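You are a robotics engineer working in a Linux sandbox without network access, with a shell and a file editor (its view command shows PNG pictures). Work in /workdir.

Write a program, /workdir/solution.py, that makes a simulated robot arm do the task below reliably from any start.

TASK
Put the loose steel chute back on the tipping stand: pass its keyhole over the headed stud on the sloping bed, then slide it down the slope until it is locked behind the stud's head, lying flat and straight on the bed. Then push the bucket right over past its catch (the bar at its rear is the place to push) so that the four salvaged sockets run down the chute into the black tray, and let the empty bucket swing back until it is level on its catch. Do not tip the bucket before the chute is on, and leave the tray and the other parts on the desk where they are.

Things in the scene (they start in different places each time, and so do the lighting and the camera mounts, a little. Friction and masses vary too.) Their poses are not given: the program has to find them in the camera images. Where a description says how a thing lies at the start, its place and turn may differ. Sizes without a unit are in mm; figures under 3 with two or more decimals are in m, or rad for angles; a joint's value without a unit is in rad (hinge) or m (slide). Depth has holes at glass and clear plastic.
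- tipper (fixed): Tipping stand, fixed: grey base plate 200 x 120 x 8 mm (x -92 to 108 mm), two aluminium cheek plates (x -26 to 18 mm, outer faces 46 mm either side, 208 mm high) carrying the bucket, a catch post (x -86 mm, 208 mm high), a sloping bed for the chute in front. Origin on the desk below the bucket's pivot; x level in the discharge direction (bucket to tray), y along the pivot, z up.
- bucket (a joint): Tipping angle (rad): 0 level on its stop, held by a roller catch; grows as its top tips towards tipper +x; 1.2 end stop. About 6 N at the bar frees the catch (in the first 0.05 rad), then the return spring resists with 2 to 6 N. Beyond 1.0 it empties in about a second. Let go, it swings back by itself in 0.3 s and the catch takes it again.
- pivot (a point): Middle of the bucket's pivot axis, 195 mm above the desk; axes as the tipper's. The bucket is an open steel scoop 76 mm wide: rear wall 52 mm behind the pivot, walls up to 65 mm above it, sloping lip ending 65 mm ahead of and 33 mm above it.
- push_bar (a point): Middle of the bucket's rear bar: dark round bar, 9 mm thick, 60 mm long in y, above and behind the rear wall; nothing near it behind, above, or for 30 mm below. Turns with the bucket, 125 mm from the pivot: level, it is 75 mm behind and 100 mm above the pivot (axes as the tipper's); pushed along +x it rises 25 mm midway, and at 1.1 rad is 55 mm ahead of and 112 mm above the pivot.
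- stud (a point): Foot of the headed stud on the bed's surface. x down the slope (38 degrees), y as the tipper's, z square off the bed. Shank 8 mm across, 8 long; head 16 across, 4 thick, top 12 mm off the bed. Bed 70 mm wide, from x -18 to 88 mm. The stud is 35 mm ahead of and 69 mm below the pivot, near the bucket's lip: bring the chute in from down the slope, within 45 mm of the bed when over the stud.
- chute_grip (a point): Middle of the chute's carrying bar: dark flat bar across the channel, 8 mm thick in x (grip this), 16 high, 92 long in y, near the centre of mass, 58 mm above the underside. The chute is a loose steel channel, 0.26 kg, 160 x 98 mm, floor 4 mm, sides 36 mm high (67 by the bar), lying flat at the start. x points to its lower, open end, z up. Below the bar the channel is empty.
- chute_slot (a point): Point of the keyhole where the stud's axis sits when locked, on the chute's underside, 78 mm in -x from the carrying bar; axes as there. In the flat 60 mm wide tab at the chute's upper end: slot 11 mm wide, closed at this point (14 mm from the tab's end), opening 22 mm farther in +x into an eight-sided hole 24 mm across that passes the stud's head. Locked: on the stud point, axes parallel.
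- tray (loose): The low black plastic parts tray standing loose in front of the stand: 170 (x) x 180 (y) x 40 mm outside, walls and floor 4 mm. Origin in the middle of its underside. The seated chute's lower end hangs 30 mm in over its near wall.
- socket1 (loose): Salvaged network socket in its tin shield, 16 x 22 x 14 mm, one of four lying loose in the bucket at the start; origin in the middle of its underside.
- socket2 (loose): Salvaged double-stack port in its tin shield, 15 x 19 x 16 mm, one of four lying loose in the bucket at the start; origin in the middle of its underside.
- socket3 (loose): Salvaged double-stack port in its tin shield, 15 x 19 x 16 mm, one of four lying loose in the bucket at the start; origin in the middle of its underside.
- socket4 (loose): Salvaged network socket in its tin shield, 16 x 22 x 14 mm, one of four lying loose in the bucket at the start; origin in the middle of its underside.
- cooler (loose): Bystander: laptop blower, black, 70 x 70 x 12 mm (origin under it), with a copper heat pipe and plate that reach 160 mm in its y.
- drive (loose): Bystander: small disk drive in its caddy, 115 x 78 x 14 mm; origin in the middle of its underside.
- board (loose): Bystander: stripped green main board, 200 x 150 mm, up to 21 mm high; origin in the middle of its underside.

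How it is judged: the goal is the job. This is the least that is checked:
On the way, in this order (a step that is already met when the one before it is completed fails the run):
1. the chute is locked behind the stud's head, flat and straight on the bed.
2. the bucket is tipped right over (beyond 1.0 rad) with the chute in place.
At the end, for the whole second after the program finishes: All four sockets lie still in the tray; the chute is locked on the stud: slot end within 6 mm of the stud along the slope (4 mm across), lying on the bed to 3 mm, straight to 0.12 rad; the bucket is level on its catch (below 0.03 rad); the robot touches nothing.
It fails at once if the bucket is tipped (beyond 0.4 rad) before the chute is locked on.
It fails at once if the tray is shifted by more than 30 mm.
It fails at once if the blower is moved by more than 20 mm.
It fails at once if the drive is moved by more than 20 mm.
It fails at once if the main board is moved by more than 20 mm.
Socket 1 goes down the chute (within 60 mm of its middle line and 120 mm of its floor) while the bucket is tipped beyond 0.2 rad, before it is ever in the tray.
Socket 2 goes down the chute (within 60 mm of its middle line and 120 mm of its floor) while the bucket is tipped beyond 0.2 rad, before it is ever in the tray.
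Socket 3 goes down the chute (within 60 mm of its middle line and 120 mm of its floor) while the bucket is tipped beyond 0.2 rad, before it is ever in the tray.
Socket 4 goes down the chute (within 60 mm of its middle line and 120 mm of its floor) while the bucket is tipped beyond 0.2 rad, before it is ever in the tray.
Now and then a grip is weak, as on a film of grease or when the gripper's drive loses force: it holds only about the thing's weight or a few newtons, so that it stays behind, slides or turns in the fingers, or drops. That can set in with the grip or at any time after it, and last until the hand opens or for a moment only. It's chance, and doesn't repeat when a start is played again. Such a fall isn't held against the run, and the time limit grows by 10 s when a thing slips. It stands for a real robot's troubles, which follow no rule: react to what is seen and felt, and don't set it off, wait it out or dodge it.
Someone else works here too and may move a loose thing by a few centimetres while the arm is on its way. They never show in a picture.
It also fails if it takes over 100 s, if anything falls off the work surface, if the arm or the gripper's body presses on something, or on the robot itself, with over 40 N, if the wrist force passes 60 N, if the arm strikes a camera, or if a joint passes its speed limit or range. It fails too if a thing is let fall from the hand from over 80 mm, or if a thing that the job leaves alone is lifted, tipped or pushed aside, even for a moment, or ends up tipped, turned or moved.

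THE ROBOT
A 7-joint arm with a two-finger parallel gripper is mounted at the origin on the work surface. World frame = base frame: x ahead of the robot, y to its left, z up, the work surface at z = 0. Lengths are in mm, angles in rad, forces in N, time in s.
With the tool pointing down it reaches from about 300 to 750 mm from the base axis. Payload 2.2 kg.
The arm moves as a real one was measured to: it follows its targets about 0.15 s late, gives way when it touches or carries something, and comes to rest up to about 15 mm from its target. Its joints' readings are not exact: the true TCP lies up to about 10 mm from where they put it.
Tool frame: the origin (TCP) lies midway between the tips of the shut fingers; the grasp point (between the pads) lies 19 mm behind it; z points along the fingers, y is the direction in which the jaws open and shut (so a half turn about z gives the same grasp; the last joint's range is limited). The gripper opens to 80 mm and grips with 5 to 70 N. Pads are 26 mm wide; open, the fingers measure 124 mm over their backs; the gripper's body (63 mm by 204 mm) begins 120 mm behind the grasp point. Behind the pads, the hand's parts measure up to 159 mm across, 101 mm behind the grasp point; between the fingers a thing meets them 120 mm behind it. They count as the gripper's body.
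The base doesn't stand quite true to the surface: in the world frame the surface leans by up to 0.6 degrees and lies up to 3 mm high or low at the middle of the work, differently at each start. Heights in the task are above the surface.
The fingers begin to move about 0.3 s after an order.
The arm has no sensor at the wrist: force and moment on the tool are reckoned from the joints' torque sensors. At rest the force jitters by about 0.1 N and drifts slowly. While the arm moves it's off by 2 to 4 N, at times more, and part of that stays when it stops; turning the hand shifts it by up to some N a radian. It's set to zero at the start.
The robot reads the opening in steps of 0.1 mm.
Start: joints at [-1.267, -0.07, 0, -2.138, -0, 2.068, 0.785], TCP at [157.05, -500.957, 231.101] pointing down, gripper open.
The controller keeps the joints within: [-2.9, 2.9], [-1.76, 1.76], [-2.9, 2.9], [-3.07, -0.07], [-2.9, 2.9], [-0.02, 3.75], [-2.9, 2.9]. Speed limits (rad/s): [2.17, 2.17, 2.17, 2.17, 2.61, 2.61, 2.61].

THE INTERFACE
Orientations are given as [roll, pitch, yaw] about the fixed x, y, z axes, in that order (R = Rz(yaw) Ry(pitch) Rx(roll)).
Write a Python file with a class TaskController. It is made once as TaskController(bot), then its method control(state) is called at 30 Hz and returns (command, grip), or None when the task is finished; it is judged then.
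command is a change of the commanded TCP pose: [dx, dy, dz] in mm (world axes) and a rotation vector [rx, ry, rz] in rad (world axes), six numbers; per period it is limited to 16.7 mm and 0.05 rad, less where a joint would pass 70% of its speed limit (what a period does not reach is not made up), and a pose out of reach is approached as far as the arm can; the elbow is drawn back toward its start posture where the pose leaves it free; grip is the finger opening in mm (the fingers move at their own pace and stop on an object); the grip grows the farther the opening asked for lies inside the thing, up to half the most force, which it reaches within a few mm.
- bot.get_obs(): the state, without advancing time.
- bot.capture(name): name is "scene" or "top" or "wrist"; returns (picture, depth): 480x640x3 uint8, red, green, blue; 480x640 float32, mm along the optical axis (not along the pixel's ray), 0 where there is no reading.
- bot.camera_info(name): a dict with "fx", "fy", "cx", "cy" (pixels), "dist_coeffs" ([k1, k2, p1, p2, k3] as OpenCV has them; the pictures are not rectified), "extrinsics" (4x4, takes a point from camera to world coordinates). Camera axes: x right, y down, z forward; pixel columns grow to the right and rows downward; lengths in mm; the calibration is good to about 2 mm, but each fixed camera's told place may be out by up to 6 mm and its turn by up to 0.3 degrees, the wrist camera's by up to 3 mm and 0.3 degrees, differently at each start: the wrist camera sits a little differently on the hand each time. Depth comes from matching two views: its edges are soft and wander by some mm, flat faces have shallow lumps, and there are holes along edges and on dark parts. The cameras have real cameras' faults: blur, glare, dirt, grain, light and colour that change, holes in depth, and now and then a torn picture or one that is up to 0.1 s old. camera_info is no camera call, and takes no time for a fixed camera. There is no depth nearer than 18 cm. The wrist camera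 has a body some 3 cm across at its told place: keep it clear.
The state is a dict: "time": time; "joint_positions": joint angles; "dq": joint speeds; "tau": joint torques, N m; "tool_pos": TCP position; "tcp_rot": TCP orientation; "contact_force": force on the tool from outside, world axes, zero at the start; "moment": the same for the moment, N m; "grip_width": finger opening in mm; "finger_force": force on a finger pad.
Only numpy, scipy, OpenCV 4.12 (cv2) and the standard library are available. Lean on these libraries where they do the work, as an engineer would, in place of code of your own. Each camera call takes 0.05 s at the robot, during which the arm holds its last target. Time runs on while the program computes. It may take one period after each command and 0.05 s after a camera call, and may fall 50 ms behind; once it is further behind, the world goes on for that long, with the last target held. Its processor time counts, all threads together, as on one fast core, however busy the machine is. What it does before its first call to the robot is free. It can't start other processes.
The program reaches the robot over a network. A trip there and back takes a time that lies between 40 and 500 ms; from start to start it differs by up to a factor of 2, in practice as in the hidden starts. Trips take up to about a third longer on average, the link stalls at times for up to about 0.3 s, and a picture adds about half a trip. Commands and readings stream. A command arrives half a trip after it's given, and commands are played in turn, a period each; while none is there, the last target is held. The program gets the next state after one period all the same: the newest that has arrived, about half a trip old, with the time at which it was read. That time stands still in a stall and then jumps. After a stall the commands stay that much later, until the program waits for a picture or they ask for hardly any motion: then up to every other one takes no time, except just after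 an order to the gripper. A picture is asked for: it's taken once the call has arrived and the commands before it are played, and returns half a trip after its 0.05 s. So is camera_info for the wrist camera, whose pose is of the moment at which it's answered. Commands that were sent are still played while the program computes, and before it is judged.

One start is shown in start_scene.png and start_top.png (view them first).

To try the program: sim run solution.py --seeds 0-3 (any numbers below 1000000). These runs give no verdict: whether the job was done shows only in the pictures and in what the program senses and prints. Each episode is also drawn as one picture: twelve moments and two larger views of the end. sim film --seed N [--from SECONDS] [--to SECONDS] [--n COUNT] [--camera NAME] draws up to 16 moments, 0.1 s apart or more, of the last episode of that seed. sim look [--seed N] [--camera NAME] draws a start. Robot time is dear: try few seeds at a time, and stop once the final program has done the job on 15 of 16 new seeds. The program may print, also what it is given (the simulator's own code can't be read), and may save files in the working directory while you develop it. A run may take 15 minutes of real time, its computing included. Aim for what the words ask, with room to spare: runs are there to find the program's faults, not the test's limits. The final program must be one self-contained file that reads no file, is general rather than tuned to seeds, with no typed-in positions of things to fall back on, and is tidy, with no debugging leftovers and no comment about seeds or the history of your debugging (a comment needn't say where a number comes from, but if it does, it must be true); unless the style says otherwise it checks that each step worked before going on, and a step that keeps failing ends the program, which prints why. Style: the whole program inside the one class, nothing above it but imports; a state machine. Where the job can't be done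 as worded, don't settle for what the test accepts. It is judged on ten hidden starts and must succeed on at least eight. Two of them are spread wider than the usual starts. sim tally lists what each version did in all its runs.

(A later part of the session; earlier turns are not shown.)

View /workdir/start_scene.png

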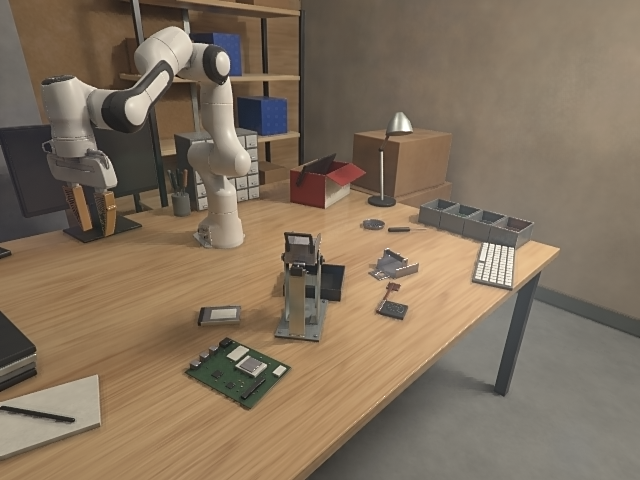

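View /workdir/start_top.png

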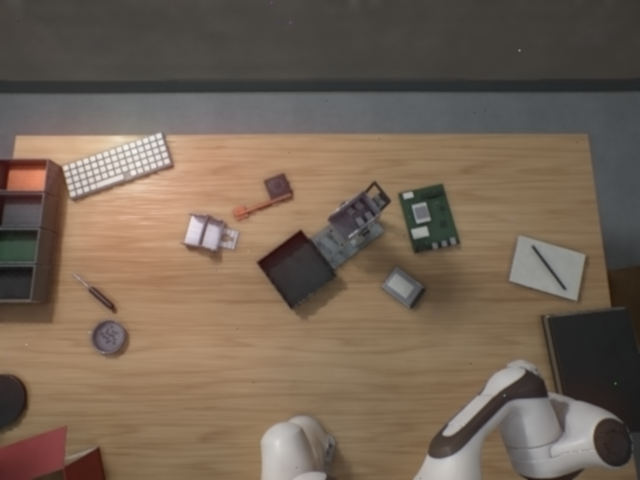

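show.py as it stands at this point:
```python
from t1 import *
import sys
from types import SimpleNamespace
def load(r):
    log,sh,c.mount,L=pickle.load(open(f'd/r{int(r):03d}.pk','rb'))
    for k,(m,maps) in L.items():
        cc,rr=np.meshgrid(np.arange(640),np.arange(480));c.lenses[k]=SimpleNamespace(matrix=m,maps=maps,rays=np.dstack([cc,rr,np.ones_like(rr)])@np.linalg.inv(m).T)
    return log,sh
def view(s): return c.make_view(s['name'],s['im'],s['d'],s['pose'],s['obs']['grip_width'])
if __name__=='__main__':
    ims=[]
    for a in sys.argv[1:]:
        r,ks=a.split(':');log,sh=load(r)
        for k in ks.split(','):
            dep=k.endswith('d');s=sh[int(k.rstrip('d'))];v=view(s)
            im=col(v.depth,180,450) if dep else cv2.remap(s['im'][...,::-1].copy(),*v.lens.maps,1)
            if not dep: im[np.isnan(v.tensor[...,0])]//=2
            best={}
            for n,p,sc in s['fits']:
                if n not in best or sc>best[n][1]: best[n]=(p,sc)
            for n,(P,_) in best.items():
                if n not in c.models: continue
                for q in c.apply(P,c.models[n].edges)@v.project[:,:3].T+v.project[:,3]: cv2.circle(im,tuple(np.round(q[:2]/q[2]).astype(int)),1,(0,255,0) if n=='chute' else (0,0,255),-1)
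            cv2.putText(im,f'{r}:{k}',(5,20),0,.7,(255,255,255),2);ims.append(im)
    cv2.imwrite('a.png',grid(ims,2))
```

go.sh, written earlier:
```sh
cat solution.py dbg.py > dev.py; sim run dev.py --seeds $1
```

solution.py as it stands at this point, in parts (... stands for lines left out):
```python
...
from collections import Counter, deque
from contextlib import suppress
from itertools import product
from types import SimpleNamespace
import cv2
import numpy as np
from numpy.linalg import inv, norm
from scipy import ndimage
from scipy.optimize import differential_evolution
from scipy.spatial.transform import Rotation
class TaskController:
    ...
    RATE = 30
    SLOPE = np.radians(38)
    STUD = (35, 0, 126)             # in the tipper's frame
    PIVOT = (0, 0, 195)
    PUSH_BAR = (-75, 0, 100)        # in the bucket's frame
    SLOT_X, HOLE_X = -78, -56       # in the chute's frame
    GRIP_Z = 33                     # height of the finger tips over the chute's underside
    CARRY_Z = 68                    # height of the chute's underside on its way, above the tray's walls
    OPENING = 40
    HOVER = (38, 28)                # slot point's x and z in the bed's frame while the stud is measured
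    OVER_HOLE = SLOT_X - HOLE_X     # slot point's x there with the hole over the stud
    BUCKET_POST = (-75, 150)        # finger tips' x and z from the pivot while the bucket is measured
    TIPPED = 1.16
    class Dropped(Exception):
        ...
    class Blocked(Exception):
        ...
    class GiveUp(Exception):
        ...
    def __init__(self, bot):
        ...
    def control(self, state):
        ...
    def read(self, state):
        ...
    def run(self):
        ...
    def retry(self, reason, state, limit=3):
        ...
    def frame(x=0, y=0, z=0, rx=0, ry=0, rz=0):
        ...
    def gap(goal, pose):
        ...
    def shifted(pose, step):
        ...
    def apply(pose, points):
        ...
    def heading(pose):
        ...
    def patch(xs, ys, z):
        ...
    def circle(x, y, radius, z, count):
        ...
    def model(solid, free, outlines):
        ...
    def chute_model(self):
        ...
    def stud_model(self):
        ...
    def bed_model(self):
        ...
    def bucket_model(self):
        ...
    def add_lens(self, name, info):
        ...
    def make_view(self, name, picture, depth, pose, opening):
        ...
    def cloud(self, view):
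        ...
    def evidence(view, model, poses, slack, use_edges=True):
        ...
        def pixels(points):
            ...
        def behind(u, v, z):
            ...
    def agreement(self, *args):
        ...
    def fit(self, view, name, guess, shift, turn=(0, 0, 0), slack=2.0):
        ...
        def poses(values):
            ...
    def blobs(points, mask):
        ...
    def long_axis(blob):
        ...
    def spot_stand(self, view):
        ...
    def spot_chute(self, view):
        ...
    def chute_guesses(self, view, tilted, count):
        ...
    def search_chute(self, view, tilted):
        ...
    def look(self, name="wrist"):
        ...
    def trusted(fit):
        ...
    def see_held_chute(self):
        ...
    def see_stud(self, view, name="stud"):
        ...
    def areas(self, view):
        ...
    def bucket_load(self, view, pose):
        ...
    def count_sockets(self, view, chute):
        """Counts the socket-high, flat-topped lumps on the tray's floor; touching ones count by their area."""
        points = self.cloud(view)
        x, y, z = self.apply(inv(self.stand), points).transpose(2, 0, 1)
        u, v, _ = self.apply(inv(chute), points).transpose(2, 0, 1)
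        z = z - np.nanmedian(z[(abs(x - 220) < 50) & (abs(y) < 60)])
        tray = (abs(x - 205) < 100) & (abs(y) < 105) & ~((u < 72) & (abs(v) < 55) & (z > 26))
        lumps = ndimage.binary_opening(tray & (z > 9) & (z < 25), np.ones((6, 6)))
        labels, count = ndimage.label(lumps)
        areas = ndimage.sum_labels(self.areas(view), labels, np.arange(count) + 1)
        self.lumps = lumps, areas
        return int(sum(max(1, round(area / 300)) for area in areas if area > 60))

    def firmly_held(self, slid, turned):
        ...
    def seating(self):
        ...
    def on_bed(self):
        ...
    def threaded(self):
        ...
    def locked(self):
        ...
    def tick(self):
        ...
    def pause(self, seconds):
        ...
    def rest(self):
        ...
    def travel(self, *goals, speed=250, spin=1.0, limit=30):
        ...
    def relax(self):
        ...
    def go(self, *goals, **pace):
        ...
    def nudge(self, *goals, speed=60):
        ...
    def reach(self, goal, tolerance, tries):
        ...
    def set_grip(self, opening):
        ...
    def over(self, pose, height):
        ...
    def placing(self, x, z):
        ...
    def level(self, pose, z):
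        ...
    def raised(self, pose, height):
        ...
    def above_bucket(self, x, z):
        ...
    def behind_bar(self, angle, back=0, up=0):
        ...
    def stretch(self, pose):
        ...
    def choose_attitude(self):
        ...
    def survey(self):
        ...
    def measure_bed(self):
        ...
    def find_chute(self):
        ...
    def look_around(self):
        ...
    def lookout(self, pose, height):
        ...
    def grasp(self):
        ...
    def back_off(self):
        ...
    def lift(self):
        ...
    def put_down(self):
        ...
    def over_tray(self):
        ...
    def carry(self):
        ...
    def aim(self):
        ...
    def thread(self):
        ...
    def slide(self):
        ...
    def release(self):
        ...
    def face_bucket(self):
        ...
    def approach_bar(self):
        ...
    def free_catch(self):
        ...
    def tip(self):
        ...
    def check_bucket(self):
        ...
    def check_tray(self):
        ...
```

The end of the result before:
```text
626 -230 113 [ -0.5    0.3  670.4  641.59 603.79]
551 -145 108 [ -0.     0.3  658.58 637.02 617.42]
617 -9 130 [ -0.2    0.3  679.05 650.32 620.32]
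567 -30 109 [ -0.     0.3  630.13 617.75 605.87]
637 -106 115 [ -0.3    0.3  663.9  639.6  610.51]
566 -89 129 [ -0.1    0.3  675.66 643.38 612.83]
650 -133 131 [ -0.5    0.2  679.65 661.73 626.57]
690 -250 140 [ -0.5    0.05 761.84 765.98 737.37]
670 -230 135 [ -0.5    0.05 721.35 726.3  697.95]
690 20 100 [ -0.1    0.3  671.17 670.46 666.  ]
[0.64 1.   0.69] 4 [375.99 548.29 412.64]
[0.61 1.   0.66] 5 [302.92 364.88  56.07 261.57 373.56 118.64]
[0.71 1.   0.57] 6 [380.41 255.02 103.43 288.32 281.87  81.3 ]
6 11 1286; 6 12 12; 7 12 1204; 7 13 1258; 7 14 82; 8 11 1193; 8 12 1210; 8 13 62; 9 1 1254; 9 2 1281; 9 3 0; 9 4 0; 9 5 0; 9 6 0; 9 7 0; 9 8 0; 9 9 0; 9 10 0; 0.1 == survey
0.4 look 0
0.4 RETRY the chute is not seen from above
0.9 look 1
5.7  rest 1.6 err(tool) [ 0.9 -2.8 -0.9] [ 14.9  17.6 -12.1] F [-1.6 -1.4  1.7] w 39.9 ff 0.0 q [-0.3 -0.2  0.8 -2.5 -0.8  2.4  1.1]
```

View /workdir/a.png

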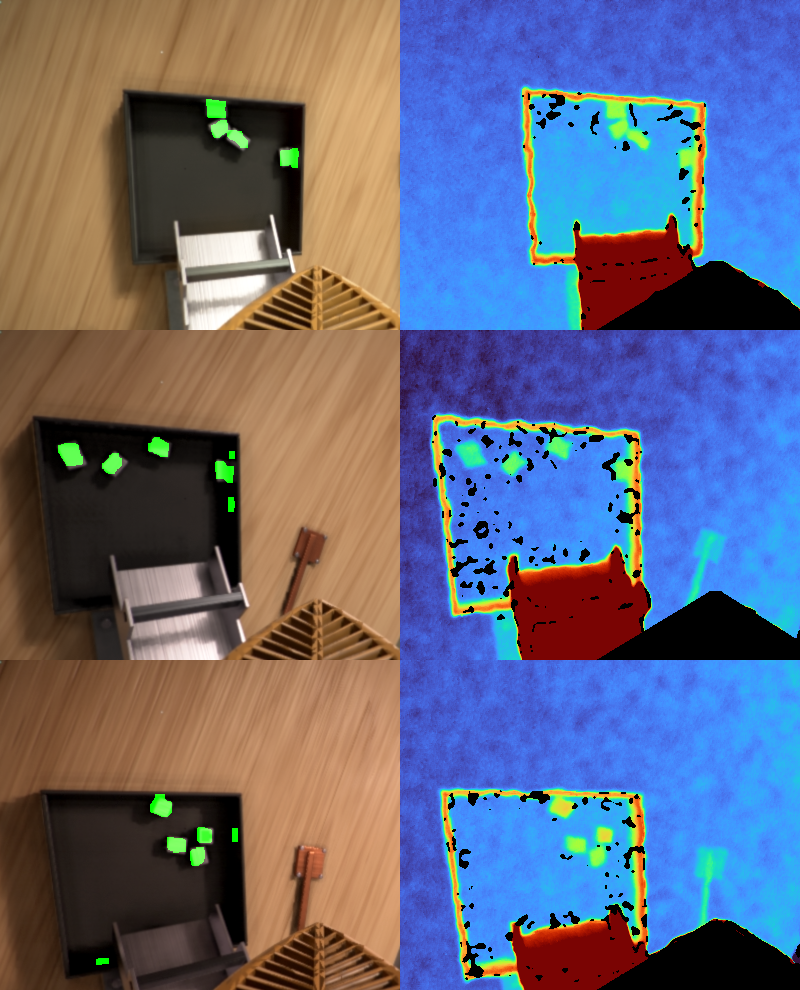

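```bash
cd /workdir; sed -i 's/if area > 60))/if area > 140))/' solution.py; cat >> dbg.py <<'E'
    def count_sockets(s,*a):
        r=super().count_sockets(*a); s.p('   sockets',r,s.lumps[1]); return r
    def tip(s):
        s.p('   catch peak',max(norm(l[0]['contact_force']) for l in s.log[-30:]),'lean',s.lean,s.lead); return (yield from super().tip())
E
python3 - <<'E'
from show import *
log,sh=load(7);v=view(sh[0]);P=c.cloud(v);z=P[...,2]
for b in c.blobs(P,z>38):
    if len(b)>8: print(len(b),c.long_axis(b),np.percentile(b[:,2],90))
E
sh go.sh 6-9; grep -E "catch peak|sockets|load" d/r01[0-3].txt
```

```text
7449 (array([634.81, 858.32]), array([-1.  , -0.03]), np.float64(456.09273334678375)) 71.89619250248356
26 (array([ 721.23, -130.54]), array([-0.97,  0.26]), np.float64(96.82401226369313)) 285.71644688126173
1936 (array([620.63, -78.21]), array([ 0.52, -0.85]), np.float64(244.33006087827704)) 236.74669105535781
32 (array([654.88, 297.37]), array([-0.89, -0.46]), np.float64(38.17895093024754)) 50.242990586158044
55 (array([594.73, 272.51]), array([-0.96, -0.29]), np.float64(42.82873433052305)) 50.89919610906168
21056 (array([ 188.41, -514.43]), array([-0.13,  0.99]), np.float64(819.3045615004012)) 659.0706448097762
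41 (array([112.64, 886.76]), array([ 0.54, -0.84]), np.float64(23.787274590410334)) 51.05482234800661
4344 (array([-20.49, 661.95]), array([0.17, 0.98]), np.float64(332.41775155638874)) 160.7449677362297
4224 (array([81.86, -6.7 ]), array([ 0.13, -0.99]), np.float64(169.0900420871512)) 680.0096972694543
seed 6: ran (56.35 s, 0.95 s of it while the program computed)
  peaks (forces smoothed over 0.04 s; joint_speed as a share of its limit): {'wrist_N': 29.37, 'joint_speed': 0.58}
  printed:
    31.2 s: the chute did not slide home; going to 'lift'.
    Done: the chute is locked on, the bucket is empty and level.
    /workdir/d/r011 end 54.6
seed 7: ran (21.53 s, 4.3 s of it while the program computed)
  peaks (forces smoothed over 0.04 s; joint_speed as a share of its limit): {'wrist_N': 3.91, 'joint_speed': 0.51}
  printed:
    8.4 s: the chute is not recognised below the hand; going to 'look_around'.
    11.7 s: the chute is not recognised below the hand; going to 'look_around'.
    14.4 s: the chute is not recognised below the hand; going to 'look_around'.
    16.9 s: the chute is not recognised below the hand; going to 'look_around'.
    Stopped in state 'find_chute': the chute is not recognised below the hand, 5 times.
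    /workdir/d/r010 end 18.9
seed 8: ran (64.11 s, 1.01 s of it while the program computed)
  peaks (forces smoothed over 0.04 s; joint_speed as a share of its limit): {'wrist_N': 42.63, 'joint_speed': 0.59}; upsets: ['chute was moved 16 mm at 8.6 s']
  printed:
    30.2 s: the chute did not slide home; going to 'lift'.
    49.7 s: the catch did not let go; going to 'free_catch'.
    62.2 s: only 3 of the sockets are seen in the tray; going to 'check_tray'.
    Stopped in state 'check_tray': only 3 of the sockets are seen in the tray, 2 times.
    /workdir/d/r013 end 62.3
seed 9: ran (60.03 s, 1.23 s of it while the program computed)
  peaks (forces smoothed over 0.04 s; joint_speed as a share of its limit): {'wrist_N': 40.99, 'joint_speed': 0.67}; upsets: ['chute was moved 22 mm at 7.9 s']
  printed:
    29.5 s: the chute did not slide home; going to 'lift'.
    47.9 s: the catch did not let go; going to 'free_catch'.
    Done: the chute is locked on, the bucket is empty and level.
    /workdir/d/r012 end 58.3
seed 6 drawn, picture: /workdir/pics/film_27_6.png
seed 7 drawn, picture: /workdir/pics/film_27_7.png
seed 8 drawn, picture: /workdir/pics/film_27_8.png
seed 9 drawn, picture: /workdir/pics/film_27_9.png
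4 run
d/r011.txt:46.3    catch peak 33.07208702392072 lean -0.2 0.3
d/r011.txt:52.7    load 0.0
d/r011.txt:54.9    sockets 4 [488.9 205.2 247.9]
d/r012.txt:50.1    catch peak 26.545712796282647 lean -0.5 0.24999999999999997
d/r012.txt:56.2    load 55.12567491220679
d/r012.txt:58.5    sockets 4 [322.  305.3 237.7 294.6]
d/r013.txt:54.2    catch peak 39.24255508598416 lean -0.1 0.3
d/r013.txt:59.9    load 0.0
d/r013.txt:62.2    sockets 3 [323.  251.2 268.1]
d/r013.txt:62.2 RETRY only 3 of the sockets are seen in the tray
d/r013.txt:62.5    sockets 3 [303.  248.6 239.5]
d/r013.txt:62.5 RETRY only 3 of the sockets are seen in the tray
```

```bash
cd /workdir; head -40 d/r010.txt | tail -32; sed -n '/== aim/,/== release/p' d/r011.txt;  grep -B8 -A12 "RETRY the chute did not" d/r012.txt; python3 show.py 10:2,2d,4,0 13:-1,-3
```

View /workdir/a.png

View /workdir/pics/film_27_8.png

```text
8.4 look 2
8.4    fit chute [ 1.1 -7.8  2.3] [-29.8 -29.9 -31.5] [ 78 100  24]
8.4    fit chute [-0.9  7.6  2. ] [ 29.4  27.9 -47.8] [73 98 26]
8.4    fit chute [ 0.5 -0.4 -1.8] [ -3.3 -14.4 -41.5] [59 96 20]
8.4    fit chute [ 0.6  0.9 -1.8] [10.2 -7.2 -4. ] [58 99 17]
8.4    fit chute [ 3.2 -1.4 -3.2] [-17.1 -13.9 -87.6] [ 65 100  14]
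8.4    fit chute [2.  1.2 1.4] [ -2.9   6.5 -76.3] [ 66 100  20]
8.4    fit chute [-7.7 -1.4  1.7] [-11.3 109.9 -23.3] [56 93 11]
8.4    fit chute [-2.8 11.4  1.3] [ 95.   72.3 -93.1] [ 26 100   7]
8.4 RETRY the chute is not recognised below the hand
9.6 look 3
9.6 == look_around
11.2  rest 0.7 err(tool) [1.9 3.8 1.7] [-18.5  25.1  12. ] F [-1.7 -1.7 -0.3] w 39.9 ff 0.0 q [ 0.3  0.2  0.2 -1.8 -0.1  2.   0.9]
11.7 look 4
11.7    fit chute [ 2.1 -2.2 -0.6] [-23.6 -15.1 -40. ] [67 93 22]
11.7    fit chute [-3.7  4.5  1.4] [  7.4  29.9 -65.6] [68 96 16]
11.7    fit chute [1.  4.8 1.4] [ 10.5  -5.  -62.3] [70 98 21]
11.7    fit chute [-2.2 -4.4  1.6] [ -5.6  24.8 -52.8] [72 97 17]
11.7    fit chute [-0.5  4.6 -8.7] [208.6   7.4 -81.8] [ 57 100  28]
11.7    fit chute [-6.5 -1.5 -2.3] [-176.5  106.3  -83.8] [ 59 100  33]
11.7    fit chute [ -3.5  10.2 -10.4] [-239.9   48.1  -77.5] [63 96 26]
11.7    fit chute [ 5.6  2.  -0.7] [-18.1 -46.2 -65.9] [68 97 19]
11.7 RETRY the chute is not recognised below the hand
12.9 look 5
14.1  rest 0.7 err(tool) [-1.2  3.8 -0.2] [-20.5 -11.7  10.6] F [-1.7 -1.4  0.3] w 39.9 ff 0.0 q [ 0.3  0.   0.2 -1.9 -0.   2.   0.9]
14.4 look 6
14.4    fit chute [-1.3 -1.4  0.8] [-17.   15.6 103.7] [ 67 100  26]
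14.4    fit chute [0.7 4.8 2. ] [  2.1  -7.4 118.4] [67 99 27]
14.4    fit chute [1.3 4.1 1.2] [ 18.1  -3.7 -49.6] [66 94 25]
14.4    fit chute [-3.4 -9.6  1.5] [-10.8  27.2 -59.7] [66 98 19]
14.4    fit chute [-7.9  6.2  2.1] [-41.6 100.4 102.3] [74 96 25]
14.4    fit chute [ 2.2 -3.   0.8] [ 19.2 -26.7 104.6] [69 97 30]
20.7 == aim
22.4  rest 0.3 err(tool) [ 1.2 -2.7  2.4] [ -8.9 -11.2  18.8] F [-5.4 -2.5  1.6] w 5.8 ff 35.0 q [ 0.2  0.  -0.  -2.5 -1.1  2.4  1.3]
22.6 look 7
22.6    fit chute [ 0.3  0.1 -0.2] [ 0.3 -1.1  0.1] [ 97 100  52]
22.6    seating [-19.3   0.7  16. ] [ 11.4   7.9 -18.7]
22.6 == thread
23.4  rest 0.5 err(tool) [1.4 2.2 0.5] [-4.  -5.4  1. ] F [-5.8 -1.2  2.6] w 5.8 ff 35.0 q [ 0.2 -0.  -0.  -2.5 -1.1  2.4  1.3]
23.4    seating [-24.3  -1.1  14.9] [ 5.4  4.  -1. ]
24.0  rest 0.4 err(tool) [1.5 0.5 1. ] [-0.4 -1.5 -1.3] F [-5.4 -1.5  3.4] w 5.8 ff 35.0 q [ 0.2 -0.  -0.  -2.5 -1.1  2.4  1.3]
24.0    seating [-22.5  -1.5  14. ] [1.6 0.4 1.3]
24.7  rest 0.5 err(tool) [ 0.   0.3 -0.3] [ 0.3  0.6 -0.7] F [-5.3 -0.5  4. ] w 5.8 ff 35.0 q [ 0.2 -0.  -0.  -2.5 -1.1  2.4  1.3]
24.7    seating [-22.3  -0.1  15.3] [-0.6 -0.3  0.7]
25.6  rest 0.3 err(tool) [-3.1  2.2 -3.9] [-0.6  4.  -6.9] F [-3.9 -1.3  1.9] w 5.8 ff 35.0 q [ 0.2 -0.  -0.  -2.5 -1.1  2.4  1.3]
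25.6    seating [-24.2   2.3  11. ] [-4.   0.5  6.9]
26.4  rest 0.4 err(tool) [-3.6 -2.9 -0.5] [  5.6   0.8 -14. ] F [-4.6 -1.1  2.7] w 5.8 ff 35.0 q [ 0.1 -0.  -0.  -2.5 -1.1  2.4  1.3]
26.4    seating [-19.    2.5   7.1] [-0.8 -5.7 14. ]
27.4  rest 0.3 err(tool) [-0.1  0.4 -2.4] [  0.8   2.1 -11.5] F [-5.7 -0.8 -0. ] w 5.8 ff 35.0 q [ 0.1  0.  -0.  -2.5 -1.1  2.5  1.3]
27.6 look 8
27.6    fit chute [0.2 0.3 0.2] [ 8.2  0.4 -0. ] [98 96 54]
27.6    fit stud [-1.2 -0.3  0.1] [-0.  0.  0.] [ 98 100  56]
27.6    seating [-21.   -0.3   0.5] [ 6.1 -0.4 11.5]
27.6    seating [-21.   -0.3   0.5] [ 6.1 -0.4 11.5]
27.6 == slide
29.2  rest 0.3 err(tool) [ 4.3 16.4 -1.7] [-17.5   9.6   3.7] F [-10.5   7.9  -5.9] w 5.8 ff 35.0 q [ 0.1  0.  -0.  -2.5 -1.1  2.5  1.3]
29.2    seating [-12.   -4.3   2.2] [-9.6 17.5 -3.7]
30.3  rest 0.3 err(tool) [ 4.2 12.2 -1.3] [-17.9  10.2   5.9] F [-6.9 13.9 -3.5] w 5.8 ff 35.0 q [ 0.1  0.  -0.  -2.5 -1.1  2.4  1.4]
30.6 look 9
30.6    fit chute [-1.6  0.3 -0. ] [ 2.5 23.7 -1.7] [98 91 56]
30.6    fit stud [ 1.8 -0.2 -0. ] [-0.  0.  0.] [97 98 58]
30.6    seating [-13.1  -3.4   4.6] [-7.7 41.7 -7.7]
31.2  rest 0.4 err(tool) [-0.3  1.   0.1] [-0.9 -0.3  1.4] F [-6.8  2.8 -2.7] w 5.8 ff 35.0 q [ 0.1  0.  -0.  -2.5 -1.1  2.4  1.4]
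31.2 RETRY the chute did not slide home
31.2    seating [-14.1  -3.    4.6] [-7.4 42.6 -9.1]
31.2    seating [-14.1  -3.    4.6] [-7.4 42.6 -9.1]
31.2    seating [-14.1  -3.    4.6] [-7.4 42.6 -9.1]
31.8  rest 0.3 err(tool) [ 2.1  0.3 -2.3] [-21.8   2.4  10.5] F [-5.1 -0.7 -3. ] w 5.8 ff 35.0 q [ 0.1  0.  -0.  -2.5 -1.1  2.5  1.3]
33.2  rest 0.3 err(tool) [-1.1  6.1 -1.5] [-4.8  0.8 -2.8] F [-4.1  0.4 -2.6] w 5.8 ff 35.0 q [ 0.1  0.  -0.  -2.5 -1.1  2.5  1.3]
33.2    seating [-1.3  0.9  0.8] [-0.8  4.8  2.8]
33.4 look 10
33.4    fit chute [ 0.5 -0.6 -0.1] [-9.2 -8.2 10. ] [ 95 100  49]
33.4    fit stud [-0.9  0.7  0.2] [-0.  0.  0.] [ 98 100  62]
33.4    seating [ 0.1 -1.2 -0.2] [-10.   -3.4  12.8]
33.4 == release
25.9 == slide
27.5  rest 0.3 err(tool) [ 4.1 16.8 -0.6] [-16.1  10.1 -13.6] F [ -6.    2.  -10.9] w 5.0 ff 35.0 q [ 0.1  0.1 -0.  -2.4 -1.3  2.6  1.3]
27.5    seating [-12.4  -5.6   1.1] [-10.1  16.1  13.6]
28.7  rest 0.3 err(tool) [ 4.3 11.6 -0.4] [-14.3  11.1   1.1] F [-3.6  8.7 -7.7] w 5.0 ff 35.0 q [ 0.1  0.1 -0.  -2.4 -1.3  2.6  1.3]
28.9 look 9
28.9    fit chute [-1.7  0.6  0.1] [ 11.   27.5 -15.4] [97 91 67]
28.9    fit stud [ 7.   2.6 -1. ] [-0.  0. -0.] [ 86 100  32]
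29.5  rest 0.3 err(tool) [-0.1  0.4 -0. ] [-0.3  0.   0.6] F [-1.5 -1.9 -1.9] w 5.0 ff 35.0 q [ 0.1  0.1 -0.  -2.4 -1.3  2.6  1.3]
29.5 RETRY the chute did not slide home
29.5    seating [ 2.4 -0.3  2.7] [  4.4  32.5 -12.8]
29.5    seating [ 2.4 -0.3  2.7] [  4.4  32.5 -12.8]
29.5    seating [ 2.4 -0.3  2.7] [  4.4  32.5 -12.8]
30.1  rest 0.4 err(tool) [ 1.3  0.  -1.9] [-19.4  -2.9   9.4] F [ 0.2 -4.2 -3.3] w 5.0 ff 35.0 q [ 0.1  0.1 -0.1 -2.4 -1.3  2.6  1.3]
30.7  rest 0.4 err(tool) [ 1.2  2.6 -0.9] [-5.  -0.6  2.1] F [-0.  -3.4 -5.4] w 5.0 ff 35.0 q [ 0.1  0.1 -0.1 -2.4 -1.2  2.6  1.2]
30.7    seating [ 2.2 -1.1  0.2] [ 0.6  5.  -2.1]
30.9 look 10
30.9    fit chute [-0.6  0.3 -0.1] [ 3.6 17.2  1.7] [93 95 58]
30.9    fit stud [ 1.6  0.8 -0.5] [-0.  0. -0.] [ 91 100  51]
30.9    seating [ 0.1 -1.7  1.9] [ 4.3 21.7  0.1]
30.9 == release
33.5  rest 0.6 err(tool) [ 6.8 -0.7  2.9] [ 1.4 23.8 12. ] F [-0.9 -3.7  1.8] w 40.1 ff 0.0 q [ 0.2 -0.   0.  -2.5 -1.1  2.5  1.2]
```

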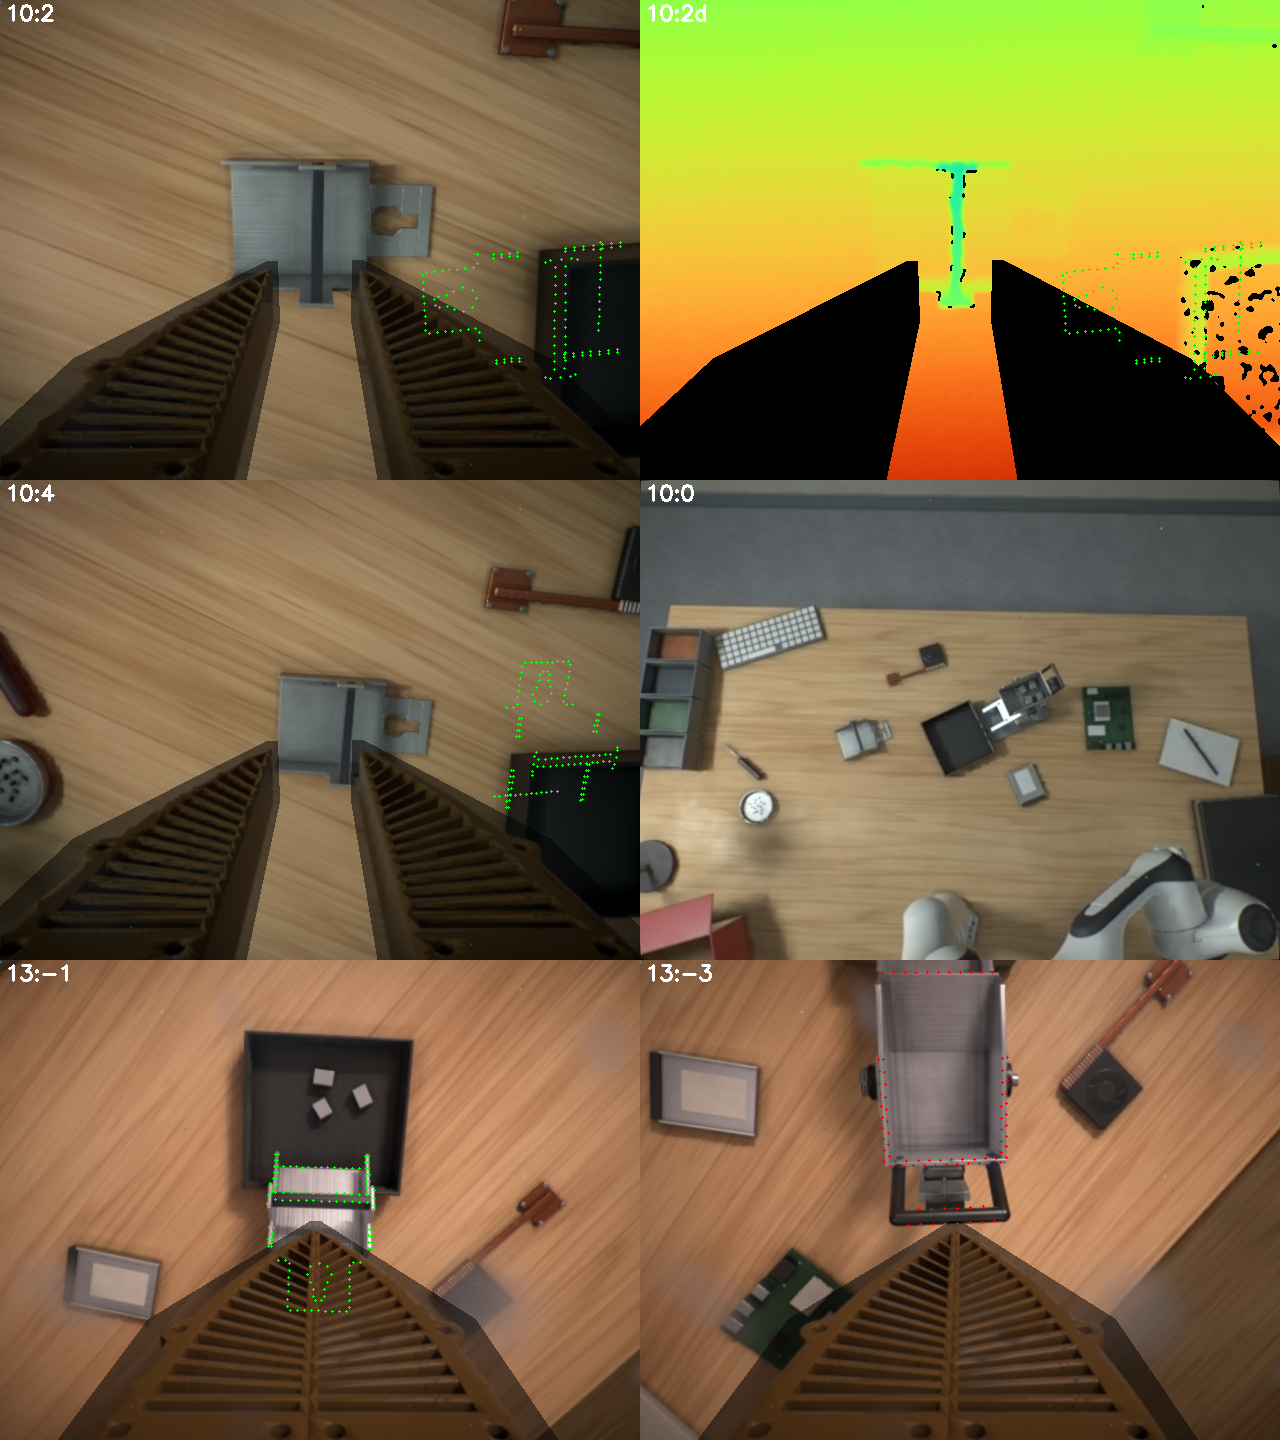

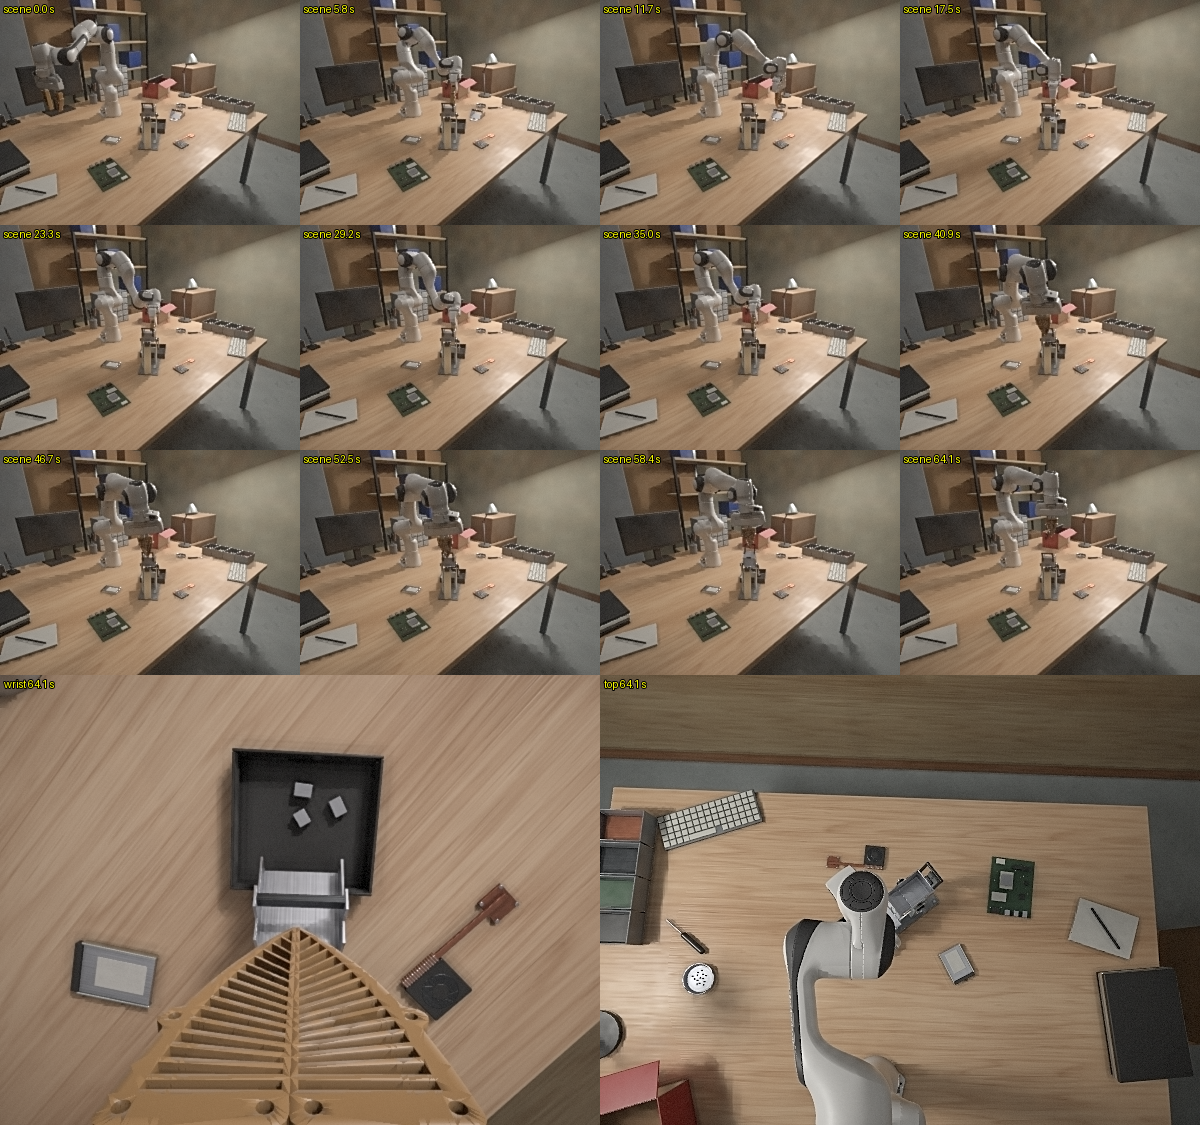

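```bash
cd /workdir; sim film --seed 8 --from 53.6 --to 56.6 --n 16 --camera wrist; sed -n '/== approach_bar/,$p' d/r013.txt
```

View /workdir/pics/part_3_8.png

```text
picture: /workdir/pics/part_3_8.png
39.4 == approach_bar
42.0  rest 1.4 err(tool) [0.1 2.3 1.9] [-12.7  -2.3  -0.4] F [3.3 6.3 2. ] w 0.5 ff 0.0 q [-0.3  0.6 -0.  -1.2  0.2  1.5 -1.8]
42.7  rest 0.4 err(tool) [-4.2  2.7  1.3] [ -0.2   1.1 -13.4] F [2.1 7.1 0.7] w 0.5 ff 0.0 q [-0.4  0.6 -0.  -1.2  0.2  1.5 -1.8]
42.7 == free_catch
49.7  rest 0.7 err(tool) [-2.8 -3.8  0.1] [ 18.1 -15.2  15.7] F [4.6 7.6 1.4] w 0.5 ff 0.0 q [-0.4  0.5  0.  -1.2  0.2  1.5 -1.8]
49.7 RETRY the catch did not let go
54.2    catch peak 39.24255508598416 lean -0.1 0.3
54.2 == tip
55.6  rest 0.4 err(tool) [-5.3  2.2 -3.1] [  7.1  21.9 -20.1] F [-1.6  7.7 -0.9] w 0.5 ff 2.3 q [-0.2 -0.1  0.1 -2.   0.1  2.  -1.6]
56.3  rest 0.4 err(tool) [-0.3  1.   0.3] [ 0.4 -2.3 -1. ] F [-1.9 10.  -0.3] w 0.5 ff 2.4 q [-0.2 -0.1  0.1 -2.   0.1  2.  -1.6]
59.7  rest 0.7 err(tool) [-3.6 -1.6  2.2] [  3.9 -17.5  15.6] F [3.2 6.4 0.3] w 0.5 ff 0.0 q [-0.2  0.2 -0.  -1.6  0.   1.8 -1.7]
59.7 == check_bucket
59.9 look 13
59.9    fit bucket [-0.7 -0.3 -0.2] [0. 3. 0.] [ 87 100  64]
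59.9    load 0.0
61.9  rest 0.6 err(tool) [ 2.5 -2.5 -0.1] [ 20.2  25.7 -21.5] F [3.  6.2 0.8] w 0.5 ff 0.0 q [-0.1 -0.3  0.1 -2.1  0.   1.8 -1.5]
61.9 == check_tray
62.2 look 14
62.2    fit chute [-12.    3.3  -9.1] [14.8  6.8  0.9] [ 63 100  68]
62.2    sockets 3 [323.  251.2 268.1]
62.2 RETRY only 3 of the sockets are seen in the tray
62.5 look 15
62.5    fit chute [-12.    3.4  -9.3] [15.7 12.8  0.8] [ 63 100  69]
62.5    sockets 3 [303.  248.6 239.5]
62.5 RETRY only 3 of the sockets are seen in the tray
```

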